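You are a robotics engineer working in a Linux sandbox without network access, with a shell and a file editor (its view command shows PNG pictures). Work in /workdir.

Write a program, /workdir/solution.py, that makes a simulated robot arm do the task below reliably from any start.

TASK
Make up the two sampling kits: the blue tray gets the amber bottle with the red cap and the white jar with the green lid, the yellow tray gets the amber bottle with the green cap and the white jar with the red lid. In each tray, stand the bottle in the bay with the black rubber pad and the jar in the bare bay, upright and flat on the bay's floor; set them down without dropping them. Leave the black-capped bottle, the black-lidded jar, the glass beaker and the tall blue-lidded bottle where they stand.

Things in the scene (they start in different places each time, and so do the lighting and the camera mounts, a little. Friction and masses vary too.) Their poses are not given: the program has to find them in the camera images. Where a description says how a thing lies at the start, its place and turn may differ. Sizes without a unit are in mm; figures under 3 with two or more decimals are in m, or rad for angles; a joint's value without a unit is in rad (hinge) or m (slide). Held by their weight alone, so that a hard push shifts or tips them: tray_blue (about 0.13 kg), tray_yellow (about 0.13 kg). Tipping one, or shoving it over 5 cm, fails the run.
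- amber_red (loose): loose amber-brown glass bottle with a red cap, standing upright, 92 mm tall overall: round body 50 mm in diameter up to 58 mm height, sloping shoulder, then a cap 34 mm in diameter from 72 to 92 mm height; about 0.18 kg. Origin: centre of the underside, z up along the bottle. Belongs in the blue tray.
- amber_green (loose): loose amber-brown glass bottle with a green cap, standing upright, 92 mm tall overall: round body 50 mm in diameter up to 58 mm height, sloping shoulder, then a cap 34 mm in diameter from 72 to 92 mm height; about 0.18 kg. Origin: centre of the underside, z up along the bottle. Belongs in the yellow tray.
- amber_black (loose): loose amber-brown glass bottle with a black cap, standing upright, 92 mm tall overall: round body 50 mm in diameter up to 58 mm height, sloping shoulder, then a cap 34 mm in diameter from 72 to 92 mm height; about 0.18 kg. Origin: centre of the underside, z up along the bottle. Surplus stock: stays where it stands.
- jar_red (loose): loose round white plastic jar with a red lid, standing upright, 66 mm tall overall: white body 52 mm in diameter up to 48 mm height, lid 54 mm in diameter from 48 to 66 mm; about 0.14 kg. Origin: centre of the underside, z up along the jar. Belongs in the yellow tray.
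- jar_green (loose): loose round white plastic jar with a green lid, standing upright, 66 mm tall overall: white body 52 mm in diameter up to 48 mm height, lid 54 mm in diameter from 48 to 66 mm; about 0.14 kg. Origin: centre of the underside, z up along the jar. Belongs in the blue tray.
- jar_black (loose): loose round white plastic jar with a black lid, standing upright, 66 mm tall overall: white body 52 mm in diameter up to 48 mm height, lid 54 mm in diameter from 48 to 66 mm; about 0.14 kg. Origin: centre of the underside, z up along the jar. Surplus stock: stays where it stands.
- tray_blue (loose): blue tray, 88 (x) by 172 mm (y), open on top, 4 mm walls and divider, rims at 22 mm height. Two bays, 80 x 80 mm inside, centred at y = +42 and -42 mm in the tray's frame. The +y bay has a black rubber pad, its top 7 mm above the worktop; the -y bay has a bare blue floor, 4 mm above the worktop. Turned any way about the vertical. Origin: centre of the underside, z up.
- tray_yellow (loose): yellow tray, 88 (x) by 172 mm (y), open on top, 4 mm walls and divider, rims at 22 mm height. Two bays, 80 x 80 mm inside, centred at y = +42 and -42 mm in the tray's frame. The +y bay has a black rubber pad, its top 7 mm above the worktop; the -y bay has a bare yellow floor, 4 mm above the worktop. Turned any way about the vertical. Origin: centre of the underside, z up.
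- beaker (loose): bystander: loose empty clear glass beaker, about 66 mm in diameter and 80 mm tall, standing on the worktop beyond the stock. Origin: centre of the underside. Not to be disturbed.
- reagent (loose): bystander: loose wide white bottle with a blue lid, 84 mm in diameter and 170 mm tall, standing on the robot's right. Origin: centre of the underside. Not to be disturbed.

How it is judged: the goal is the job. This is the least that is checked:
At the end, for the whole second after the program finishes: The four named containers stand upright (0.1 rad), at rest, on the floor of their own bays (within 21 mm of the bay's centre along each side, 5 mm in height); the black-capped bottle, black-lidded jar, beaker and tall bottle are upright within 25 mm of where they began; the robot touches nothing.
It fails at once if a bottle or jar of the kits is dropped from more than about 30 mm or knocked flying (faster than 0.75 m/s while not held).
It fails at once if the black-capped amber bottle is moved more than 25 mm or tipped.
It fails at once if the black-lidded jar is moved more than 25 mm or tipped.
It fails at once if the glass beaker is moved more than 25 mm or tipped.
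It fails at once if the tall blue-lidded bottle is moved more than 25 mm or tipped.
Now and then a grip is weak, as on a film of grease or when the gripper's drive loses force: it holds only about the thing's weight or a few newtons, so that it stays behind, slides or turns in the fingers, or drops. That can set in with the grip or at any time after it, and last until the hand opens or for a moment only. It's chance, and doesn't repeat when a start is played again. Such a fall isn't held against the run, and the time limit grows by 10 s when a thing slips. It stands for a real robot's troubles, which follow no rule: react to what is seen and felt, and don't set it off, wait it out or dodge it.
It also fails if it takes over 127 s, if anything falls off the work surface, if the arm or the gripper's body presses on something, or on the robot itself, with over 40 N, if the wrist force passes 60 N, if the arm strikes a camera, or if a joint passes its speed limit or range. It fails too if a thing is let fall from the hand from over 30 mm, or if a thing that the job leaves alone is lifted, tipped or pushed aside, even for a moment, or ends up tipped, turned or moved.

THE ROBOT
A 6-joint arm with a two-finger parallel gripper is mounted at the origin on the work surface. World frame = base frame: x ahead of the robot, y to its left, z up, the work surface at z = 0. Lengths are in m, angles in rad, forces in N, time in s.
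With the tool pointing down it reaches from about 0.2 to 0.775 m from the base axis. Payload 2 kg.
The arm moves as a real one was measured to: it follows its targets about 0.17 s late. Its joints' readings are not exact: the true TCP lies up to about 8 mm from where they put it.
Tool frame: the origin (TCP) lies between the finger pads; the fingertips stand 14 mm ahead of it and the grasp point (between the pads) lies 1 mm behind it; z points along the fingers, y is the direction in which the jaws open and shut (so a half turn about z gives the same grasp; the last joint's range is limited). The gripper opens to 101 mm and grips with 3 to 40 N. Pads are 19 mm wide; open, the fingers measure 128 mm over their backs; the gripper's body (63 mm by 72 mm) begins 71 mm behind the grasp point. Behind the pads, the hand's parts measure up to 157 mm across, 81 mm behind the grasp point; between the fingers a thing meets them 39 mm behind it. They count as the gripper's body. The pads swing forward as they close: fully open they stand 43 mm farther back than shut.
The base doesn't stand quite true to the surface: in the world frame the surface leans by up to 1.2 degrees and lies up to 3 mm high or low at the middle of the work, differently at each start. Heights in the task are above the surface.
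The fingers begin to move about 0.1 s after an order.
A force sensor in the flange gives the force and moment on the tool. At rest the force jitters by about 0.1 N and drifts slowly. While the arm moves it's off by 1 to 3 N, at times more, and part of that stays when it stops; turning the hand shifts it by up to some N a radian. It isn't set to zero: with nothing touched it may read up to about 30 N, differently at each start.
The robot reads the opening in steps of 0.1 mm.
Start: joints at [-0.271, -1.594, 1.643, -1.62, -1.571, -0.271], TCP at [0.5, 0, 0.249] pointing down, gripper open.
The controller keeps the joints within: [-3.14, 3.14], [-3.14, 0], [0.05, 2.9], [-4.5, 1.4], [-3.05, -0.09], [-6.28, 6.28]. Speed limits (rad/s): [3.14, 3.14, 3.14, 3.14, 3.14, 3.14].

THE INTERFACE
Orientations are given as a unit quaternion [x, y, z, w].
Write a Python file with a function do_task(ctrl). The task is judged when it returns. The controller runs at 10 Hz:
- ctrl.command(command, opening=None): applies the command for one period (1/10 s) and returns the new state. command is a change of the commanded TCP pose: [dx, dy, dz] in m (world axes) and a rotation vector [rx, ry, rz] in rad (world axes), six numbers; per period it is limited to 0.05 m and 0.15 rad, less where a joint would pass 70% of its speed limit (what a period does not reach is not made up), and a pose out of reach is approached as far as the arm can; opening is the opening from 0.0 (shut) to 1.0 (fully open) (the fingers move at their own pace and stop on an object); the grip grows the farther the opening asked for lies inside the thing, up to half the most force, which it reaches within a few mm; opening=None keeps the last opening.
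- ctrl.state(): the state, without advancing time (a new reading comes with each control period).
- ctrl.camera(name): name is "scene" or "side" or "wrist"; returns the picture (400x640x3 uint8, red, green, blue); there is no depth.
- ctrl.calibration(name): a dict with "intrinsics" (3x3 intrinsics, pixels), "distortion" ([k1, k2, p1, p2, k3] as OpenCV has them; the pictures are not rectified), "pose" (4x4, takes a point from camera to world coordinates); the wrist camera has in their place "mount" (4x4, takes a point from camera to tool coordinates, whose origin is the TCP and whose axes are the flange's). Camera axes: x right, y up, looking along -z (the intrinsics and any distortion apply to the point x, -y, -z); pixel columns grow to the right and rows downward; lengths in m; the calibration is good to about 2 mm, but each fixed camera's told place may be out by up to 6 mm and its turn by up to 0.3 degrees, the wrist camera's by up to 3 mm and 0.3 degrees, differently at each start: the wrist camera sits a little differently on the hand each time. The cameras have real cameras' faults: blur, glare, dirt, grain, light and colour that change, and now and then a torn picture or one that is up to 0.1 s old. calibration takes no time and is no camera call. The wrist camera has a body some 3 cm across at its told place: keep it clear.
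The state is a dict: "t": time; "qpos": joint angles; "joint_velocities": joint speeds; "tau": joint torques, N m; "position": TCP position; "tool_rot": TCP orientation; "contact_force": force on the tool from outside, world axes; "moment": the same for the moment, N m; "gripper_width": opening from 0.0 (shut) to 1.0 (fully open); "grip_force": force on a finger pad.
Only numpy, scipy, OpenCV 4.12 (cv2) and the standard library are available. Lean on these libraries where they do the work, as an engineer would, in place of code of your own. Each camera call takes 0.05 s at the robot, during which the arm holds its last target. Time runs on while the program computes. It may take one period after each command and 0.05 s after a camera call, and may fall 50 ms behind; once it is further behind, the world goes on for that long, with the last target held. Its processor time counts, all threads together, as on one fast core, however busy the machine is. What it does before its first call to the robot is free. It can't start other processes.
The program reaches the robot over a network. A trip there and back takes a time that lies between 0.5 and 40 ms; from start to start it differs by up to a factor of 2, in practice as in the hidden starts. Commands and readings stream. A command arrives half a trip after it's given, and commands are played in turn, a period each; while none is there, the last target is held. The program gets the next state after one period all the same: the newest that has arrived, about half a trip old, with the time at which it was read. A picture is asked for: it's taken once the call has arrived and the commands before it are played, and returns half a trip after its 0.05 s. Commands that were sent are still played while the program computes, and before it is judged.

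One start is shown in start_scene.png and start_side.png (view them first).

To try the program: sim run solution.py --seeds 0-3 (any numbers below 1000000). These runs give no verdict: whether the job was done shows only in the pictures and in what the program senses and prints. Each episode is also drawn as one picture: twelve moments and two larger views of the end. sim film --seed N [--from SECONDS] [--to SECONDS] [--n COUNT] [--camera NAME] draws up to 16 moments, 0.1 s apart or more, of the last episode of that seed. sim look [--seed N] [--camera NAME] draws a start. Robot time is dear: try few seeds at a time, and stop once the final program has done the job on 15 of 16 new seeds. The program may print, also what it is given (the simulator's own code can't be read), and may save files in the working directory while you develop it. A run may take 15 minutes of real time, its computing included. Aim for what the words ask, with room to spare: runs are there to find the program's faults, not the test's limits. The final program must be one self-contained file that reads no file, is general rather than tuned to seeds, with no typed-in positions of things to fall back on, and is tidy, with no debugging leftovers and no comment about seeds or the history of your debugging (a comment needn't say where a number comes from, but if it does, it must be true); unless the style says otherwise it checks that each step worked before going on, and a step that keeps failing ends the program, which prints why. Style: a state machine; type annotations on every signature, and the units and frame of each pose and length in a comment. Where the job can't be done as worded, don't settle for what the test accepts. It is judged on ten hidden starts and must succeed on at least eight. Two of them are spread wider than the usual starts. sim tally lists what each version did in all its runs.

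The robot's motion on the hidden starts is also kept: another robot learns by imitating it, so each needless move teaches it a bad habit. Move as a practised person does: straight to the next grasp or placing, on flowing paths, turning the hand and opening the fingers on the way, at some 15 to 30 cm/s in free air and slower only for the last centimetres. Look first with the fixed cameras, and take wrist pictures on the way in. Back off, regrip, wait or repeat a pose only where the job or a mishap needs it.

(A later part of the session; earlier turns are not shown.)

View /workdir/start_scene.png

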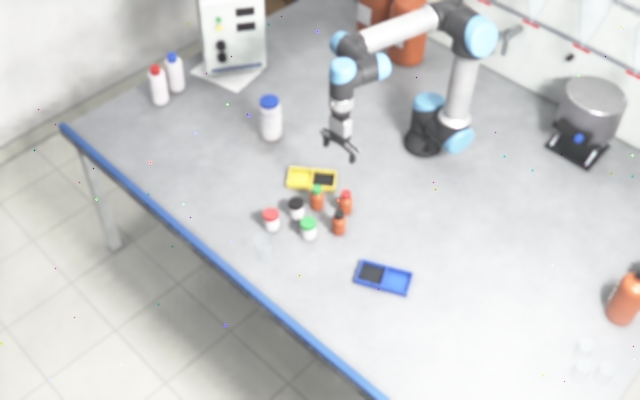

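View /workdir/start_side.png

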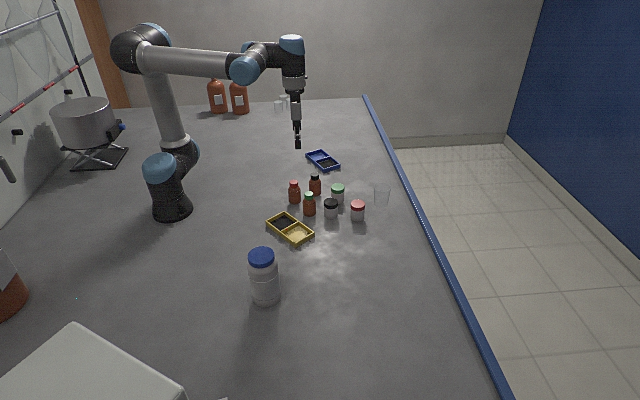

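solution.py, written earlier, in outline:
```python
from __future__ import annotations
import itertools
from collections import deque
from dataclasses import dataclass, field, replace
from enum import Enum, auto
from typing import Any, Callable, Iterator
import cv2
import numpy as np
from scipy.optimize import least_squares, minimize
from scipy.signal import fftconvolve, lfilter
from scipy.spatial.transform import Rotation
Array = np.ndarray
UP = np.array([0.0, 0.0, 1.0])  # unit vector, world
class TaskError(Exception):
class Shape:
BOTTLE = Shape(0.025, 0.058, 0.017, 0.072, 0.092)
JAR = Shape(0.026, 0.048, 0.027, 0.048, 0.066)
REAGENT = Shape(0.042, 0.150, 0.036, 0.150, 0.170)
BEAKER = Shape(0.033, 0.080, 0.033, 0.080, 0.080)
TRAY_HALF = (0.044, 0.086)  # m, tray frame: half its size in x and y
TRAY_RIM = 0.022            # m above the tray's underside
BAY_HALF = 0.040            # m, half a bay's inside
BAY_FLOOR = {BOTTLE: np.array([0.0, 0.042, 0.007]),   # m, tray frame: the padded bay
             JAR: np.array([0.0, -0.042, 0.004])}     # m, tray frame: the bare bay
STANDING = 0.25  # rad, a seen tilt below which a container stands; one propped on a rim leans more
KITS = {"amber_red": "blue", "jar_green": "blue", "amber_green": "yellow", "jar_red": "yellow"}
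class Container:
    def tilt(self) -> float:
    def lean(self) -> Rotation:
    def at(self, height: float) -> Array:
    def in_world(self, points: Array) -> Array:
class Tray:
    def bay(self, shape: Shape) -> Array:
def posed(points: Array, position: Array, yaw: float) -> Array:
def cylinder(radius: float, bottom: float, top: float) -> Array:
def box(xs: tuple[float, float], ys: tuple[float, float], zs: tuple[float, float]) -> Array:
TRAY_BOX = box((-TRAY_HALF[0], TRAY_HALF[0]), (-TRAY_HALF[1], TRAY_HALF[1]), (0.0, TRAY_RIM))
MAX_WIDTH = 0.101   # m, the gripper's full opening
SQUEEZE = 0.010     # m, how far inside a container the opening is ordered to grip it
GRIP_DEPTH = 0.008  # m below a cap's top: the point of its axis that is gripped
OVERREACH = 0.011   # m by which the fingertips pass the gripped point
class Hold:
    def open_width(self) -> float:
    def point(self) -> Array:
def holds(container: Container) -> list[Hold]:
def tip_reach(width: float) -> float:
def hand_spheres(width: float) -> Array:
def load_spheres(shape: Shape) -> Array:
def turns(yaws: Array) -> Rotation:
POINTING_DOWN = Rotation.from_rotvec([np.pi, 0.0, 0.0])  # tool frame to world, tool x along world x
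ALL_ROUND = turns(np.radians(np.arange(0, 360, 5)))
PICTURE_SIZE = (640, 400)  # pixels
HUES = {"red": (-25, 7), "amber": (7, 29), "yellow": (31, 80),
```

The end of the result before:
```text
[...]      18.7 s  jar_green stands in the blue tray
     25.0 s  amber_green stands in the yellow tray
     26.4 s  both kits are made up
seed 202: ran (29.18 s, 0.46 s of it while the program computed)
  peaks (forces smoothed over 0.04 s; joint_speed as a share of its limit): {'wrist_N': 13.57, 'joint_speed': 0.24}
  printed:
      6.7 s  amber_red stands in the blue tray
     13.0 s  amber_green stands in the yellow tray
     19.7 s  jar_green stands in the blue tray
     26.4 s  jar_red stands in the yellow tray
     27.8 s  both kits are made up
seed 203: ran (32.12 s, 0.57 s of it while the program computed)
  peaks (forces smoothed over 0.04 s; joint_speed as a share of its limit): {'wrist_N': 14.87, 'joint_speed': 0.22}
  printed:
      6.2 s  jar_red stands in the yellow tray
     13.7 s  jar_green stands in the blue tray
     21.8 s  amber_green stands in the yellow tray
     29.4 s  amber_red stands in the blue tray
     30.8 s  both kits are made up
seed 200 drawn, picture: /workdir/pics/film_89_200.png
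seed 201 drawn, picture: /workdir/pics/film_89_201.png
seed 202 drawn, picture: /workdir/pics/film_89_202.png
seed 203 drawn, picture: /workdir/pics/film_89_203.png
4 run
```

```bash
cd /workdir && cat > dev/ends.py <<'E'
import sys,glob,cv2,numpy as np
rows=[]
for s in sys.argv[1:]:
    im=cv2.imread(sorted(glob.glob(f'pics/film_*_{s}.png'))[-1])
    a,b=im[30:200,60:260],im[480:650,960:1160]
    r=np.hstack([cv2.resize(a,(424,360),interpolation=cv2.INTER_CUBIC),cv2.resize(b,(424,360),interpolation=cv2.INTER_CUBIC),cv2.resize(im[675:,:600],(480,360)),cv2.resize(im[790:1060,760:1060],(400,360),interpolation=cv2.INTER_CUBIC)])
    cv2.putText(r,s,(5,25),0,.9,(0,255,255),2); rows.append(r)
cv2.imwrite('pics/ends.png',np.vstack(rows))
E
python3 dev/ends.py 200 201 202 203
```

View /workdir/pics/ends.png

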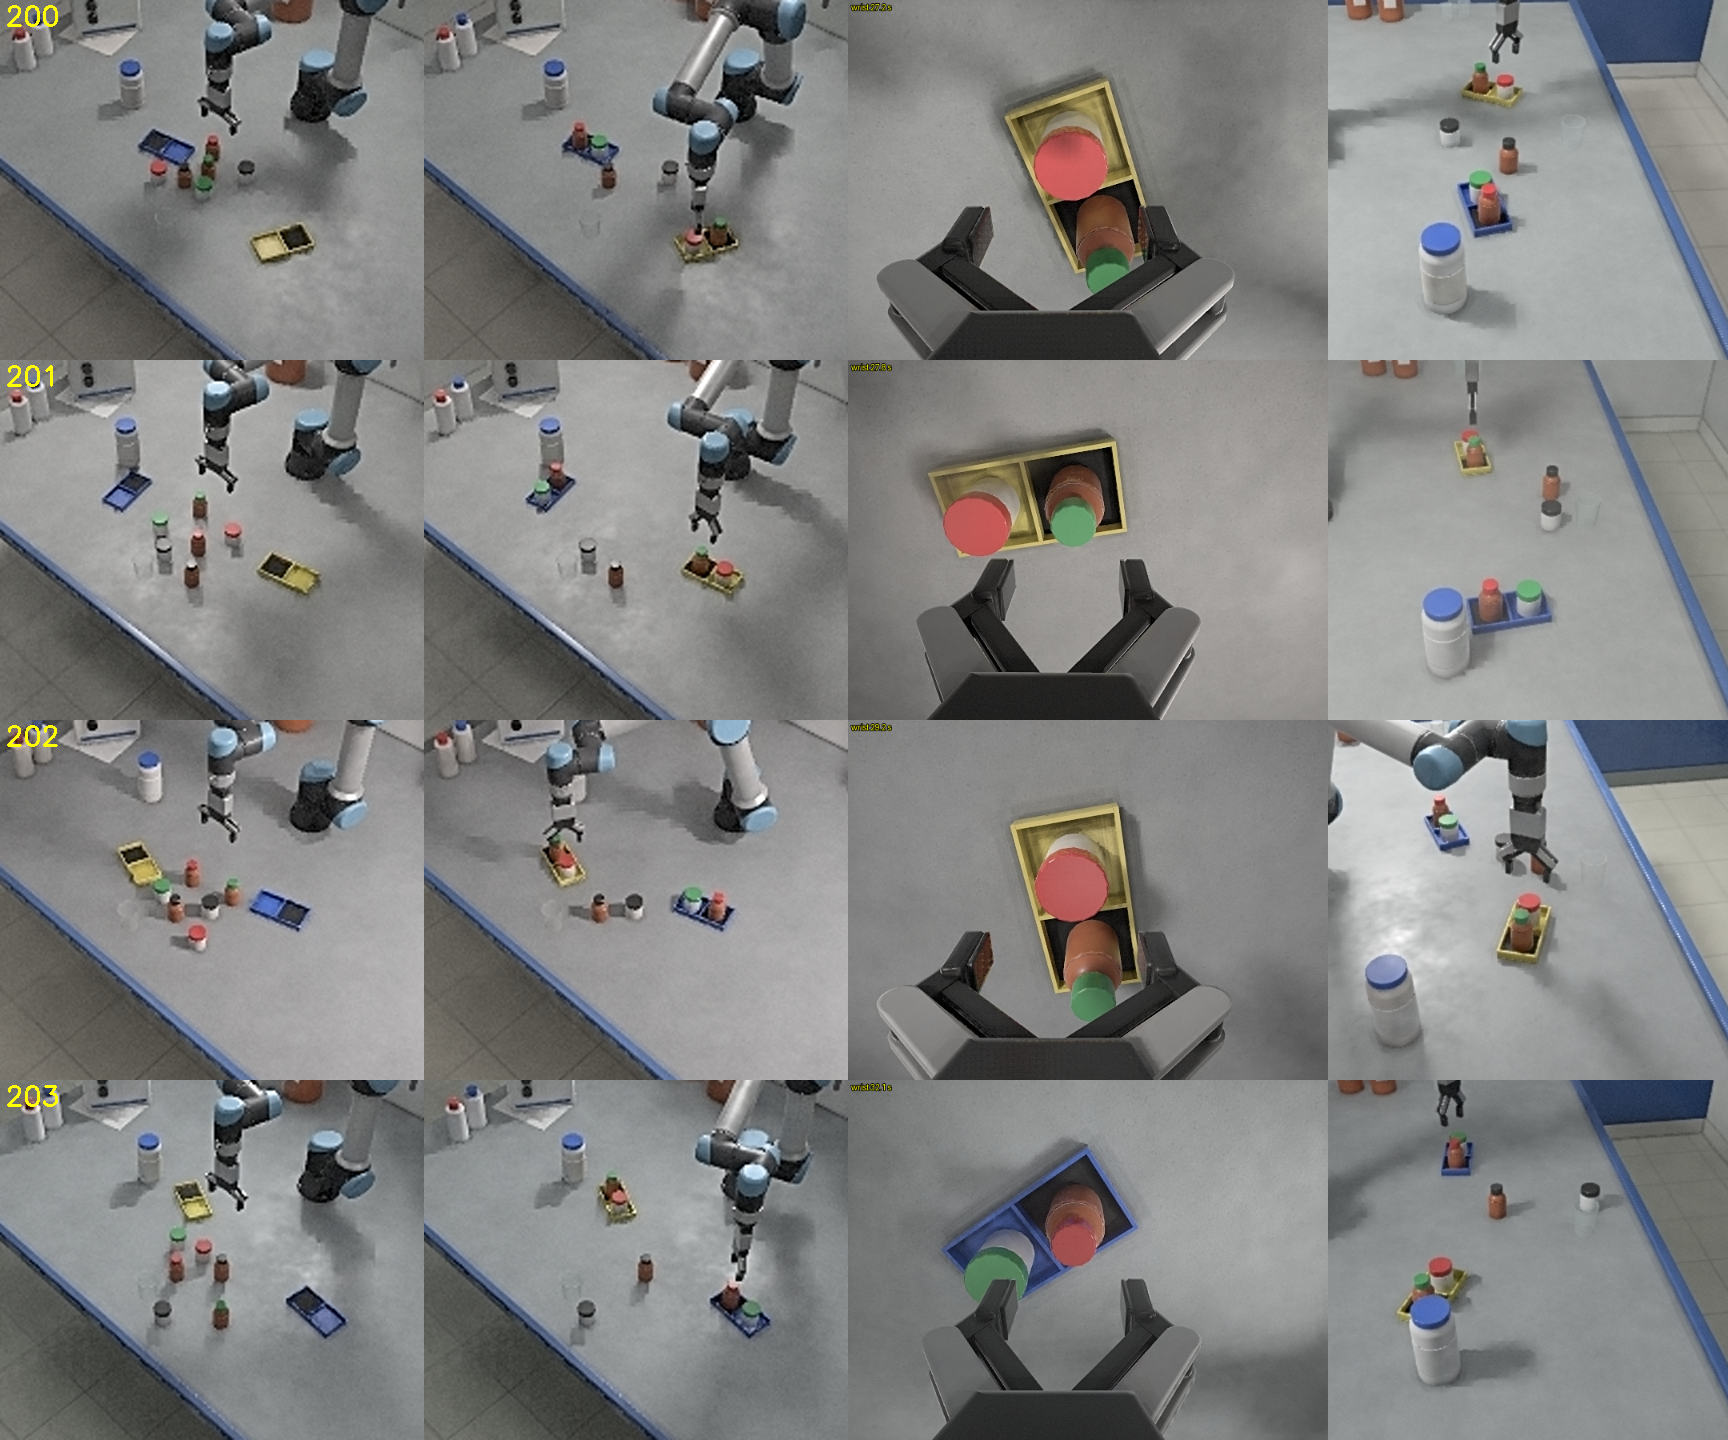

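```bash
cd /workdir && sim run solution.py --seeds 204-207 | grep -v drawn; python3 dev/ends.py 204 205 206 207
```

View /workdir/pics/ends.png

```text
seed 204: ran (28.15 s, 0.68 s of it while the program computed)
  peaks (forces smoothed over 0.04 s; joint_speed as a share of its limit): {'wrist_N': 14.78, 'joint_speed': 0.21}
  printed:
      6.2 s  jar_green stands in the blue tray
     12.5 s  jar_red stands in the yellow tray
     19.2 s  amber_red stands in the blue tray
     25.4 s  amber_green stands in the yellow tray
     26.8 s  both kits are made up
seed 205: ran (32.75 s, 0.61 s of it while the program computed)
  peaks (forces smoothed over 0.04 s; joint_speed as a share of its limit): {'wrist_N': 16.2, 'joint_speed': 0.27}
  printed:
      6.2 s  amber_red stands in the blue tray
     13.7 s  amber_green stands in the yellow tray
     16.8 s  jar_red: the grip has gone weak
     22.9 s  jar_red stands in the yellow tray
     30.0 s  jar_green stands in the blue tray
     31.4 s  both kits are made up
seed 206: ran (25.24 s, 0.58 s of it while the program computed)
  peaks (forces smoothed over 0.04 s; joint_speed as a share of its limit): {'wrist_N': 14.33, 'joint_speed': 0.22}
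  printed:
      5.5 s  jar_red stands in the yellow tray
     11.2 s  amber_green stands in the yellow tray
     17.2 s  amber_red stands in the blue tray
     22.5 s  jar_green stands in the blue tray
     23.9 s  both kits are made up
seed 207: ran (30.3 s, 0.57 s of it while the program computed)
  peaks (forces smoothed over 0.04 s; joint_speed as a share of its limit): {'wrist_N': 14.33, 'joint_speed': 0.24}
  printed:
      3.1 s  jar_green: the grip has gone weak
      9.4 s  jar_green stands in the blue tray
     14.5 s  amber_red stands in the blue tray
     17.1 s  jar_red: the grip has gone weak
     22.9 s  jar_red stands in the yellow tray
     27.5 s  amber_green stands in the yellow tray
     28.9 s  both kits are made up
4 run
```

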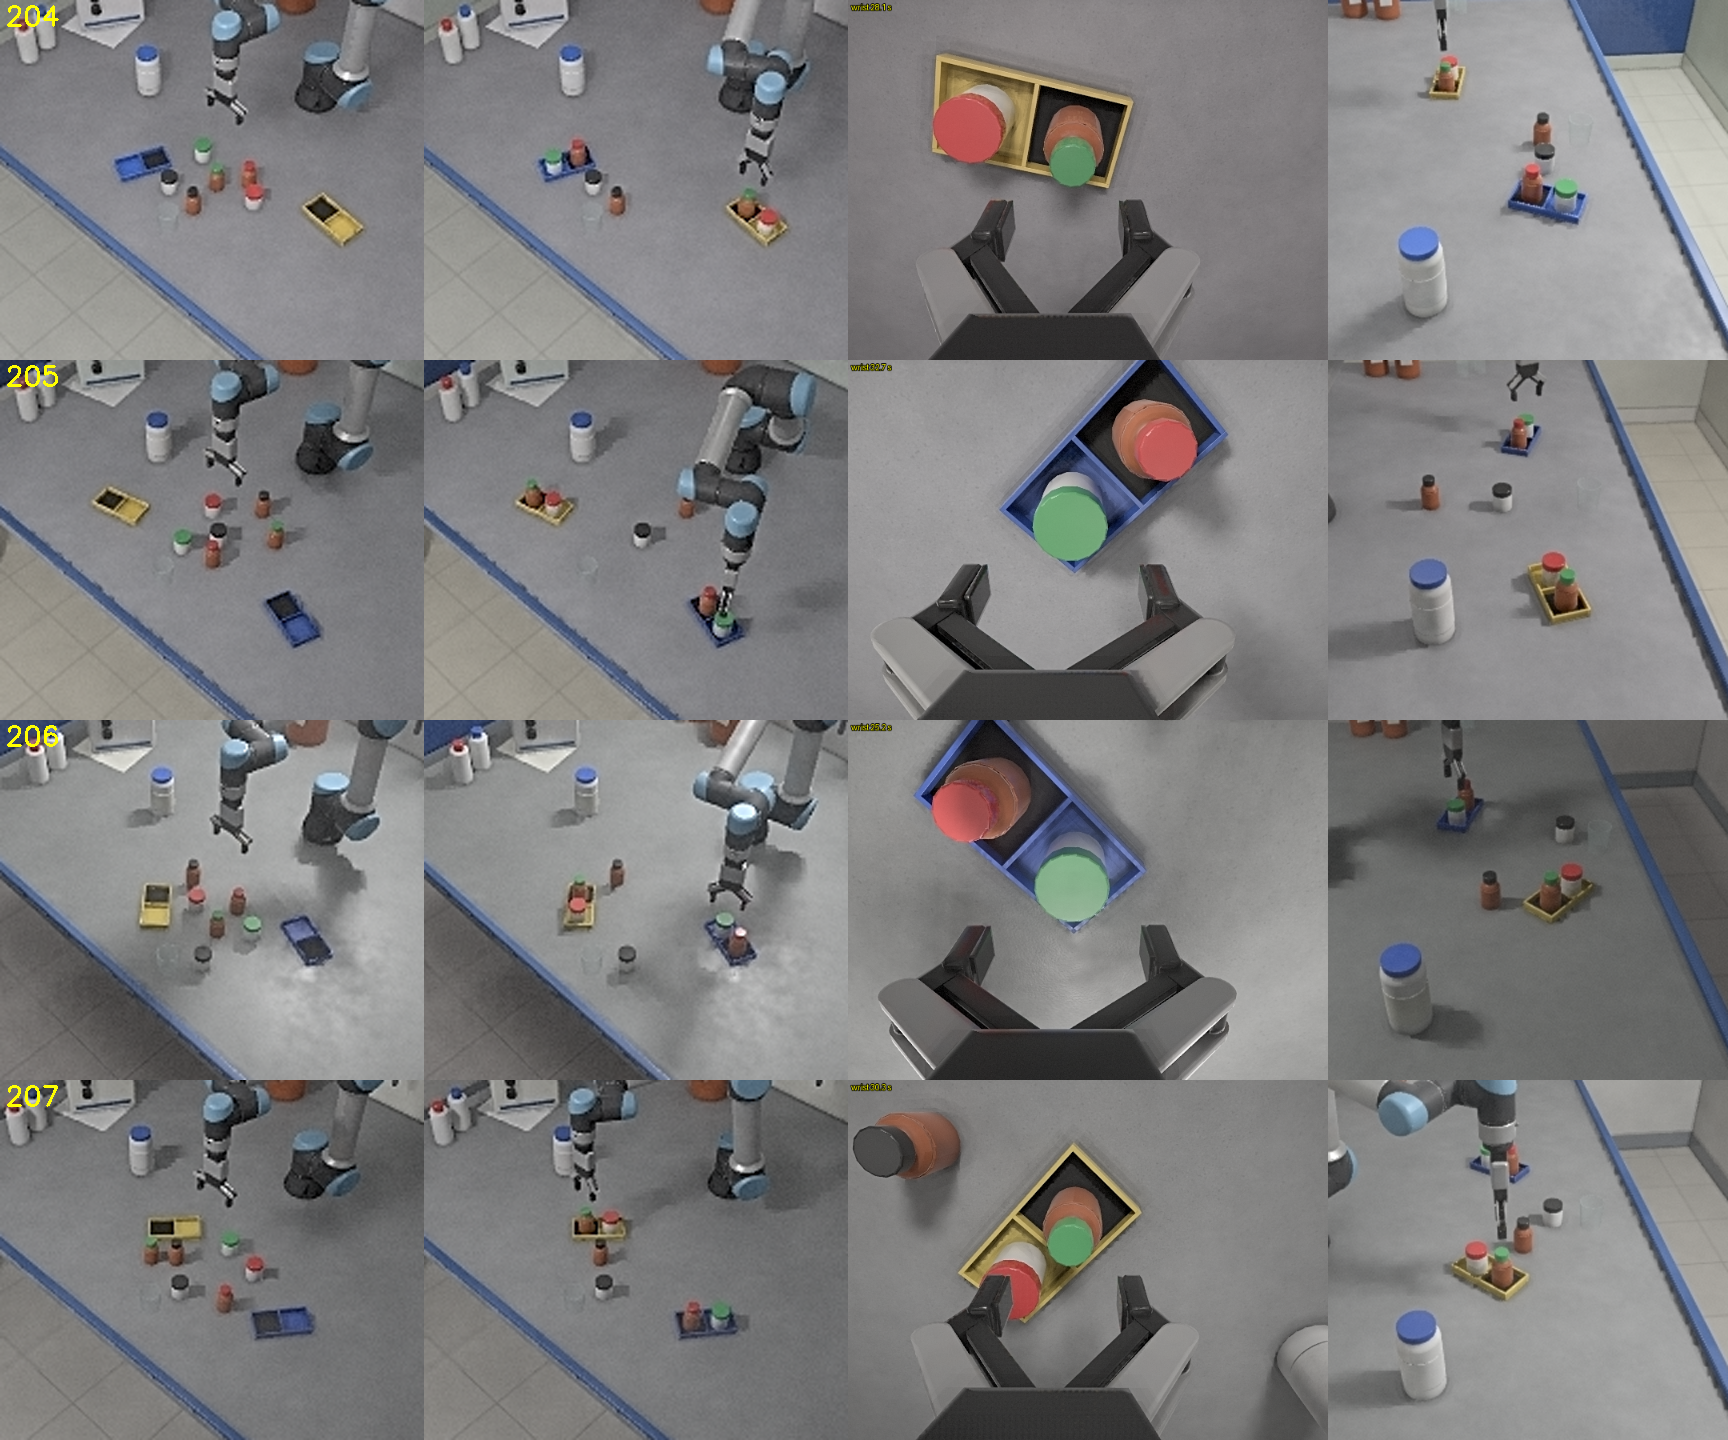

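```bash
cd /workdir && python3 - <<'E'
import pickle,itertools,numpy as np
for s in [3,4,5,6,7,9,10,11,12,13,14,15,16,17,18,109]:
    L=pickle.load(open(f'data/run{s}.pkl','rb'))['L']; out=[]
    for k,g in itertools.groupby(L,key=lambda x:x[3]):
        g=list(g)
        if k=='carry':
            f=[x[2]['grip_force'] for x in g if x[1]<=g[0][1]+1e-6]; out.append(f'{min(f):.1f}/{len(f)}')
    print(s,out)
E
sim film --seed 207 --from 2.8 --to 4.3 --n 16 --camera wrist; sim film --seed 207 --from 16.8 --to 18.3 --n 16 --camera wrist
```

```text
picture: /workdir/pics/part_3_207.png
picture: /workdir/pics/part_4_207.png
Traceback (most recent call last):
  File "<stdin>", line 7, in <module>
TypeError: unsupported operand type(s) for +: 'NoneType' and 'float'
```

```bash
cd /workdir && python3 - <<'E'
import pickle,itertools,numpy as np
for s in [3,4,5,6,7,9,10,11,12,13,14,15,16,17,18,25,26,27,28,109]:
    L=pickle.load(open(f'data/run{s}.pkl','rb'))['L']; out=[]
    for k,g in itertools.groupby(L,key=lambda x:x[3]):
        g=list(g)
        if k=='carry':
            f=[x[2]['grip_force'] for x in g[:14]]; out.append(f'{min(f):.1f}/{len(g)}')
    print(s,out)
E
```

View /workdir/pics/part_3_207.png

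View /workdir/pics/part_4_207.png

```text
3 ['21.0/15', '20.7/18', '18.7/16', '18.6/22']
4 ['21.0/26', '18.6/16', '18.6/17', '21.0/17']
5 ['18.7/18', '20.9/22', '20.8/24', '18.6/16']
6 ['18.7/22', '20.8/26', '20.9/23', '18.8/23']
7 ['18.7/26', '20.7/31', '20.9/31', '18.7/28']
9 ['20.9/23', '18.7/20', '20.7/17', '18.7/16']
10 ['18.6/23', '20.8/24', '18.6/19', '20.9/19']
11 ['20.8/30', '18.6/29', '18.7/24', '20.7/30']
12 ['18.7/19', '21.0/31', '0.0/4', '18.7/22', '20.9/20']
13 ['0.0/4', '20.9/27', '18.7/16', '18.6/28', '20.9/20']
14 ['20.9/27', '18.7/28', '20.7/18', '18.6/22']
15 ['21.0/26', '18.7/28', '20.7/21', '18.5/22']
16 ['20.8/20', '21.0/25', '0.0/4', '18.7/18', '18.7/21']
17 ['20.9/23', '18.7/30', '20.9/17', '18.6/25']
18 ['18.7/19', '20.9/18', '18.6/21', '20.7/17']
25 ['0.0/15', '19.5/45', '0.0/14', '20.8/22', '20.9/25', '18.7/35']
26 ['18.6/20', '0.0/12', '20.7/23', '20.9/34', '9.8/10', '9.3/9', '6.9/11', '4.1/10', '6.8/1']
27 ['0.0/16', '20.0/39', '7.5/17', '0.0/10', '20.9/50', '7.7/16', '21.0/25']
28 ['0.0/15', '9.1/18', '0.0/11', '20.9/20', '7.3/16', '18.6/30']
109 ['20.8/29', '21.0/32', '13.2/2', '18.6/30', '18.6/32']
```

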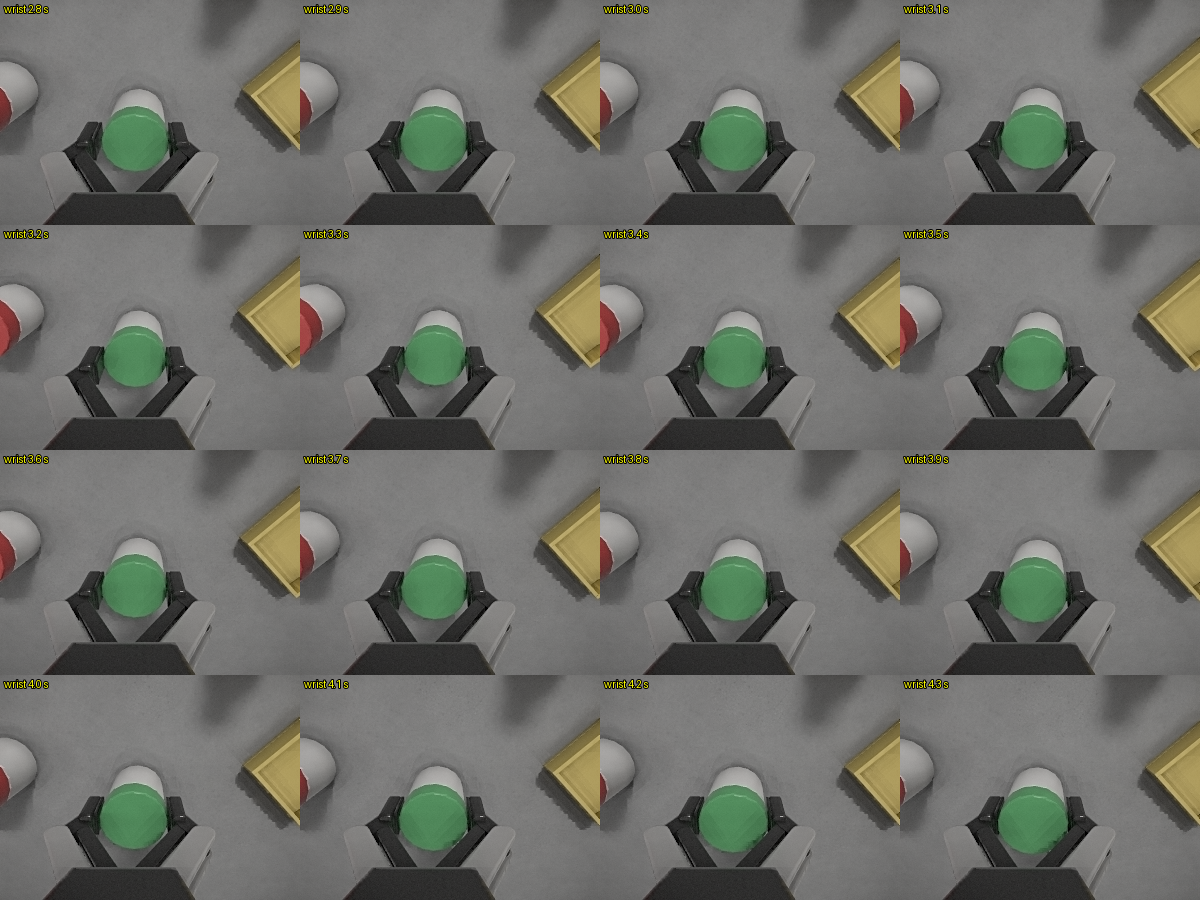

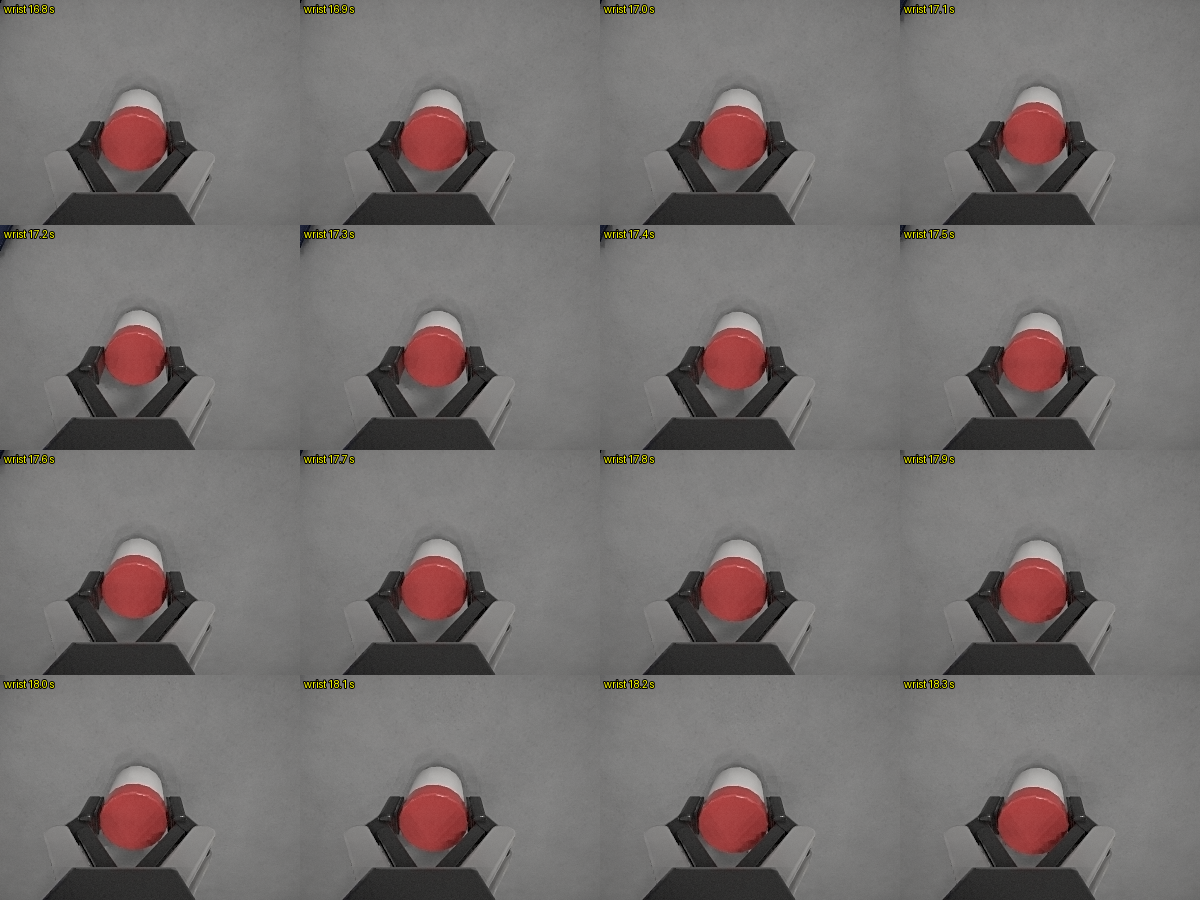

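```bash
cd /workdir && sim run solution.py --seeds 208-211 | grep -v drawn; python3 dev/ends.py 208 209 210 211
```

View /workdir/pics/ends.png

```text
seed 208: ran (26.57 s, 0.61 s of it while the program computed)
  peaks (forces smoothed over 0.04 s; joint_speed as a share of its limit): {'wrist_N': 16.61, 'joint_speed': 0.22}
  printed:
      5.6 s  amber_green stands in the yellow tray
     11.5 s  jar_green stands in the blue tray
     17.8 s  jar_red stands in the yellow tray
     23.8 s  amber_red stands in the blue tray
     25.2 s  both kits are made up
seed 209: ran (30.32 s, 0.47 s of it while the program computed)
  peaks (forces smoothed over 0.04 s; joint_speed as a share of its limit): {'wrist_N': 22.6, 'joint_speed': 0.22}
  printed:
      6.0 s  jar_red stands in the yellow tray
     12.9 s  amber_red stands in the blue tray
     18.8 s  amber_green stands in the yellow tray
     21.3 s  jar_green: the grip has gone weak
     27.6 s  jar_green stands in the blue tray
     29.0 s  both kits are made up
seed 210: ran (28.58 s, 0.42 s of it while the program computed)
  peaks (forces smoothed over 0.04 s; joint_speed as a share of its limit): {'wrist_N': 15.47, 'joint_speed': 0.22}
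  printed:
      6.5 s  jar_green stands in the blue tray
     13.4 s  jar_red stands in the yellow tray
     19.1 s  amber_green stands in the yellow tray
     25.8 s  amber_red stands in the blue tray
     27.2 s  both kits are made up
seed 211: ran (29.51 s, 0.87 s of it while the program computed)
  peaks (forces smoothed over 0.04 s; joint_speed as a share of its limit): {'wrist_N': 15.32, 'joint_speed': 0.21}
  printed:
      7.6 s  jar_red stands in the yellow tray
     14.1 s  jar_green stands in the blue tray
     20.8 s  amber_green stands in the yellow tray
     26.6 s  amber_red stands in the blue tray
     28.1 s  both kits are made up
4 run
```

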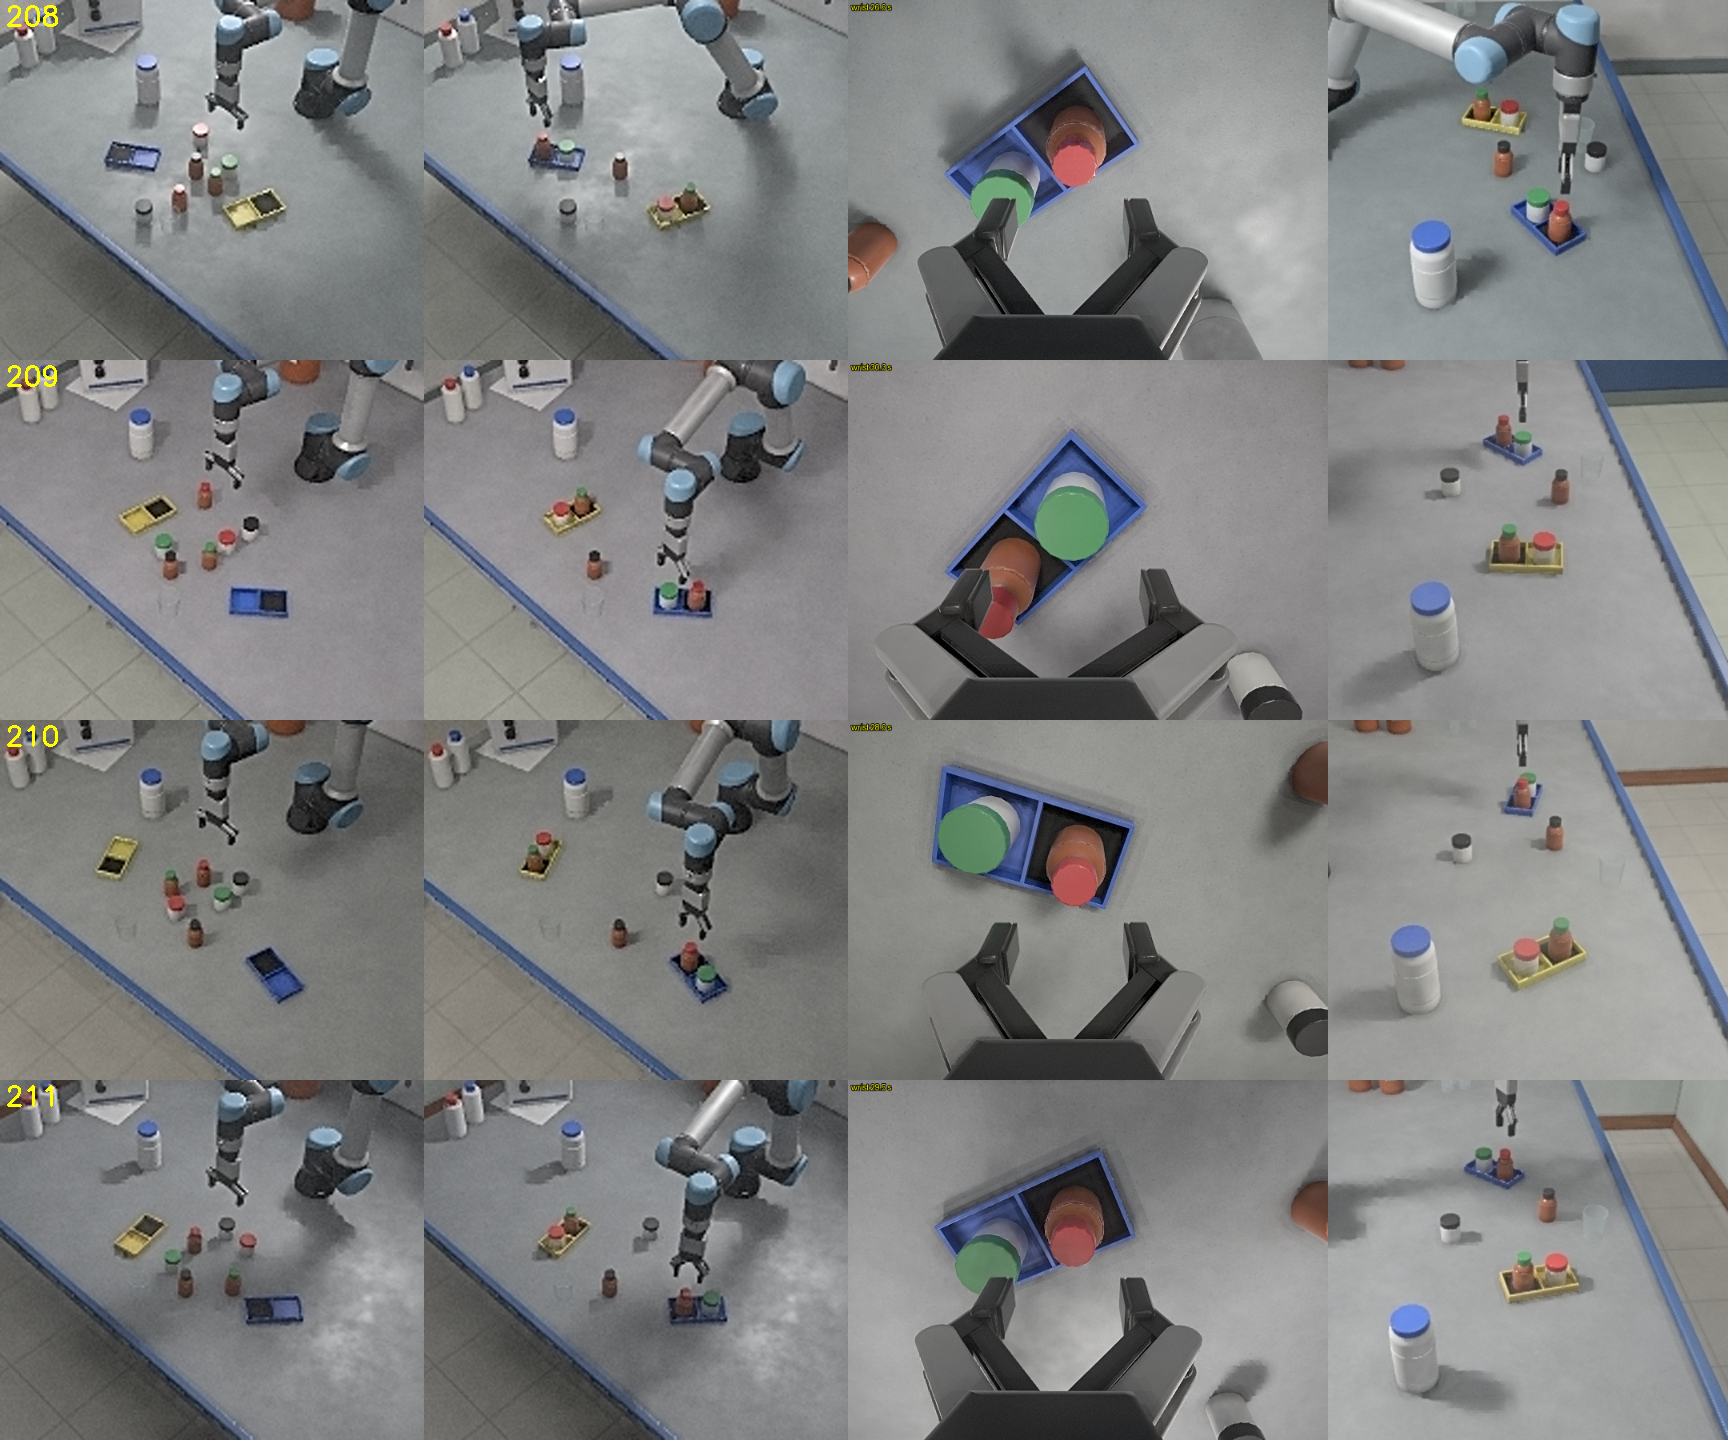

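```bash
cd /workdir && sim run solution.py --seeds 212-215 | grep -v drawn; python3 dev/ends.py 212 213 214 215; sim tally
```

View /workdir/pics/ends.png

```text
seed 212: ran (26.37 s, 0.71 s of it while the program computed)
  peaks (forces smoothed over 0.04 s; joint_speed as a share of its limit): {'wrist_N': 16.91, 'joint_speed': 0.25}
  printed:
      5.6 s  amber_red stands in the blue tray
     12.5 s  jar_red stands in the yellow tray
     17.5 s  amber_green stands in the yellow tray
     23.6 s  jar_green stands in the blue tray
     25.0 s  both kits are made up
seed 213: ran (26.37 s, 0.53 s of it while the program computed)
  peaks (forces smoothed over 0.04 s; joint_speed as a share of its limit): {'wrist_N': 16.32, 'joint_speed': 0.2}
  printed:
      6.7 s  amber_red stands in the blue tray
     11.4 s  jar_green stands in the blue tray
     17.4 s  amber_green stands in the yellow tray
     23.6 s  jar_red stands in the yellow tray
     25.0 s  both kits are made up
seed 214: ran (26.53 s, 0.37 s of it while the program computed)
  peaks (forces smoothed over 0.04 s; joint_speed as a share of its limit): {'wrist_N': 15.22, 'joint_speed': 0.18}
  printed:
      6.5 s  amber_red stands in the blue tray
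     12.2 s  jar_green stands in the blue tray
     18.4 s  jar_red stands in the yellow tray
     23.8 s  amber_green stands in the yellow tray
     25.2 s  both kits are made up
seed 215: ran (27.57 s, 0.71 s of it while the program computed)
  peaks (forces smoothed over 0.04 s; joint_speed as a share of its limit): {'wrist_N': 13.74, 'joint_speed': 0.21}
  printed:
      6.1 s  jar_red stands in the yellow tray
     12.5 s  jar_green stands in the blue tray
     18.6 s  amber_green stands in the yellow tray
     24.8 s  amber_red stands in the blue tray
     26.2 s  both kits are made up
4 run
versions 1-5: 38 runs
version 6, dev/logged.py: 1 runs, on seeds 8; peak wrist force 7 N, highest fall 0 mm, largest shift of a thing to be left alone 0 mm
version 7, dev/logged.py: 10 runs, on seeds 9-18; peak wrist force 18 N, highest fall 0 mm, largest shift of a thing to be left alone 0 mm
version 8, dev/logged.py: 4 runs, on seeds 19-22; peak wrist force 0 N, highest fall 0 mm, largest shift of a thing to be left alone 0 mm
version 9, dev/logged.py: 4 runs, on seeds 19-22; peak wrist force 18 N, highest fall 80 mm, largest shift of a thing to be left alone 15 mm
version 10, dev/logged.py: 4 runs, on seeds 19-22; peak wrist force 20 N, highest fall 77 mm, largest shift of a thing to be left alone 0 mm
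version 11, dev/logged.py: 2 runs, on seeds 23-24; peak wrist force 51 N, highest fall 0 mm, largest shift of a thing to be left alone 0 mm
version 12, dev/logged.py: 4 runs, on seeds 25-28; peak wrist force 60 N, highest fall 48 mm, largest shift of a thing to be left alone 0 mm
version 13, dev/logged.py: 4 runs, on seeds 25-28; peak wrist force 23 N, highest fall 48 mm, largest shift of a thing to be left alone 0 mm
version 14, solution.py: 12 runs, on seeds 100-111; peak wrist force 20 N, highest fall 1 mm, largest shift of a thing to be left alone 0 mm
version 15, dev/logged.py: 1 runs, on seeds 109; peak wrist force 15 N, highest fall 0 mm, largest shift of a thing to be left alone 0 mm
version 16, dev/logged.py: 1 runs, on seeds 109; peak wrist force 19 N, highest fall 0 mm, largest shift of a thing to be left alone 0 mm
version 17, solution.py as it stands: 16 runs, on seeds 200-215; peak wrist force 23 N, highest fall 0 mm, largest shift of a thing to be left alone 0 mm
```

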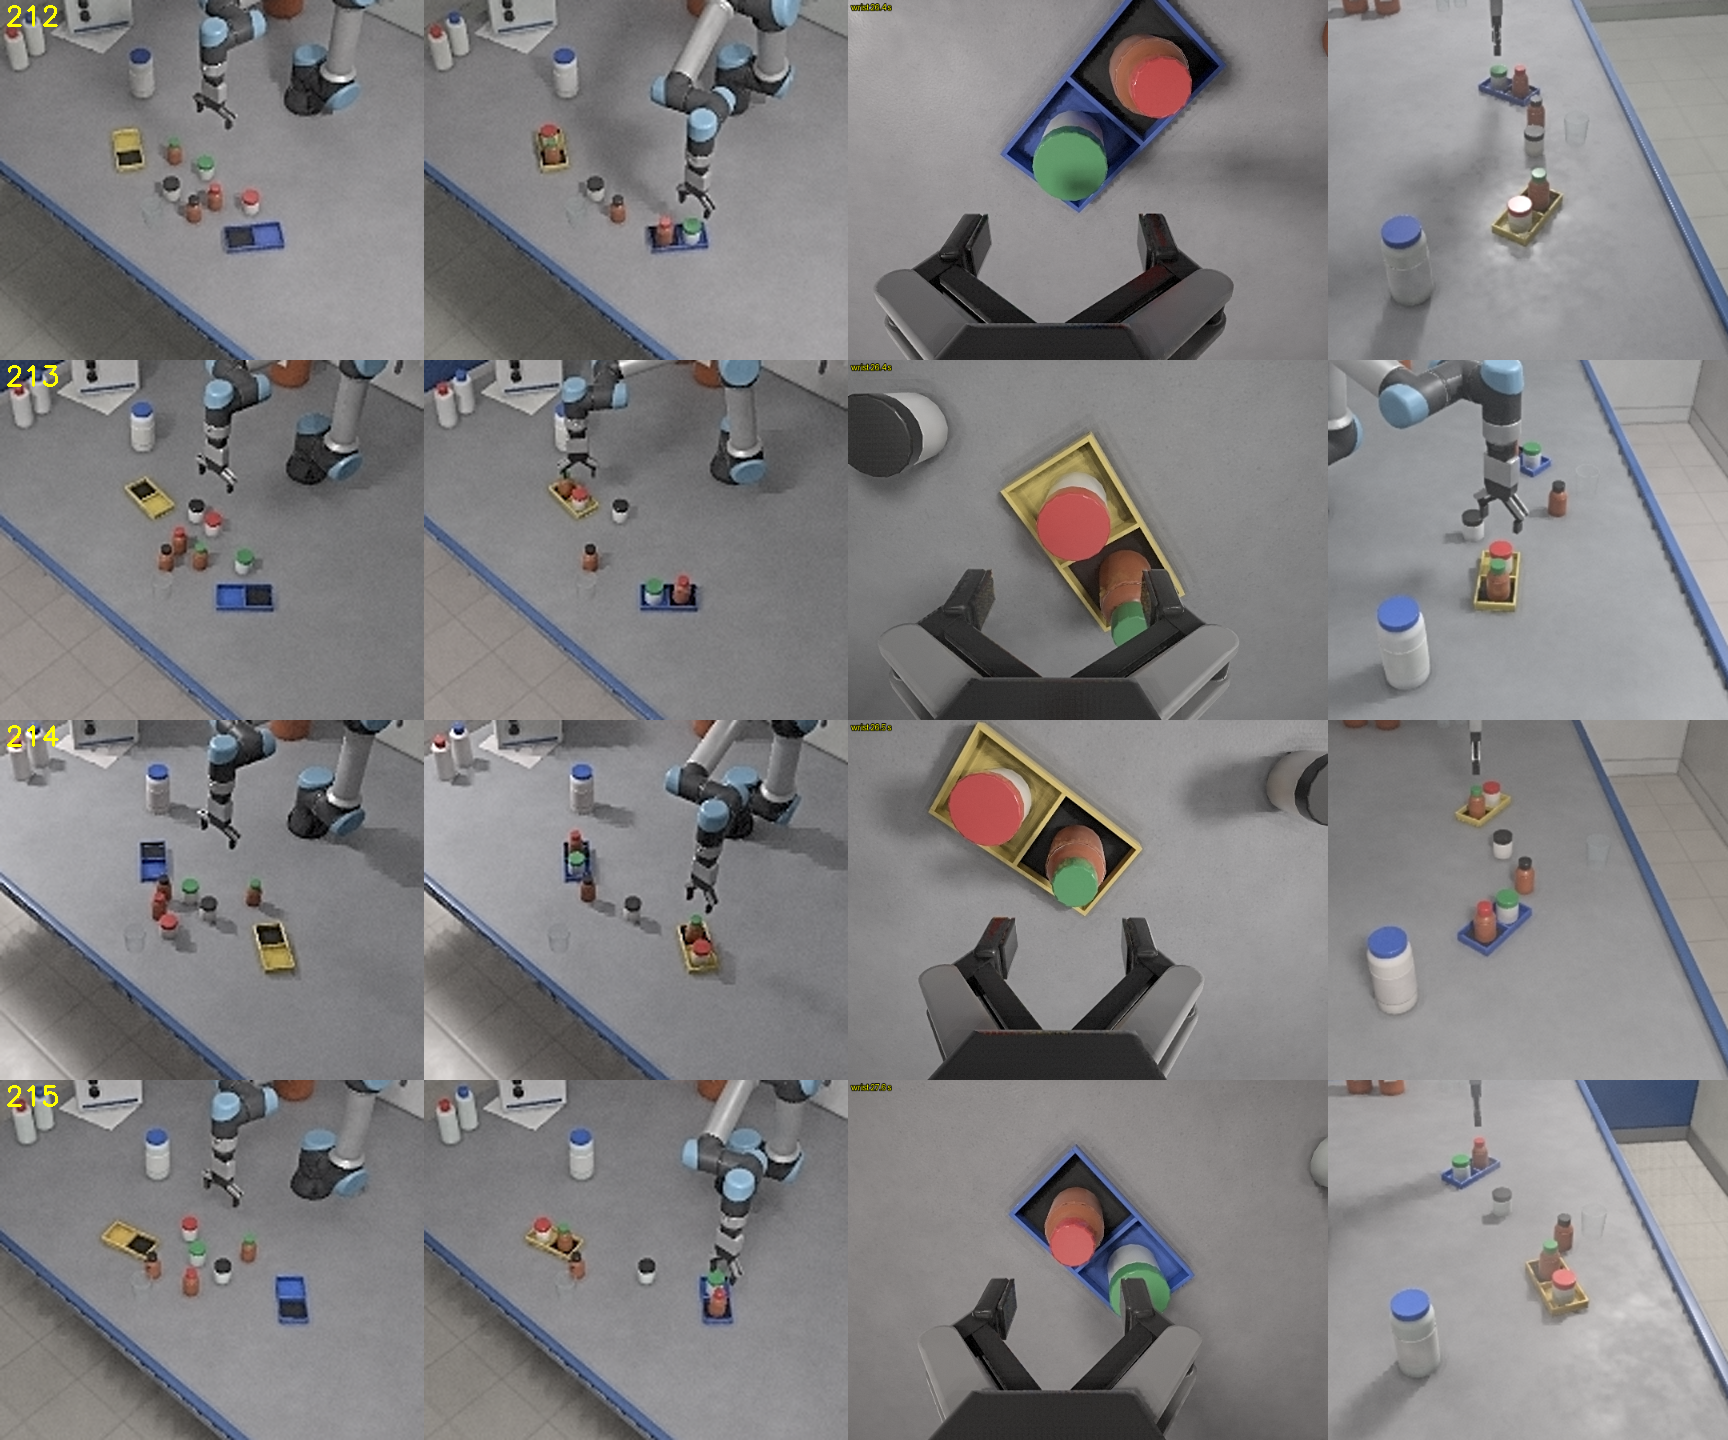

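```bash
cd /workdir && sim tally | tail -1; python3 -c "import solution; print('imports ok')"; grep -n -i "seed\|debug\|pickle\|print(" solution.py
```

```text
version 17, solution.py as it stands: 16 runs, on seeds 200-215; peak wrist force 23 N, highest fall 0 mm, largest shift of a thing to be left alone 0 mm
imports ok
1020:        print(f"{self.robot.state['t']:5.1f} s  {message}")
1448:        print(f"Stopped: {error}")
```

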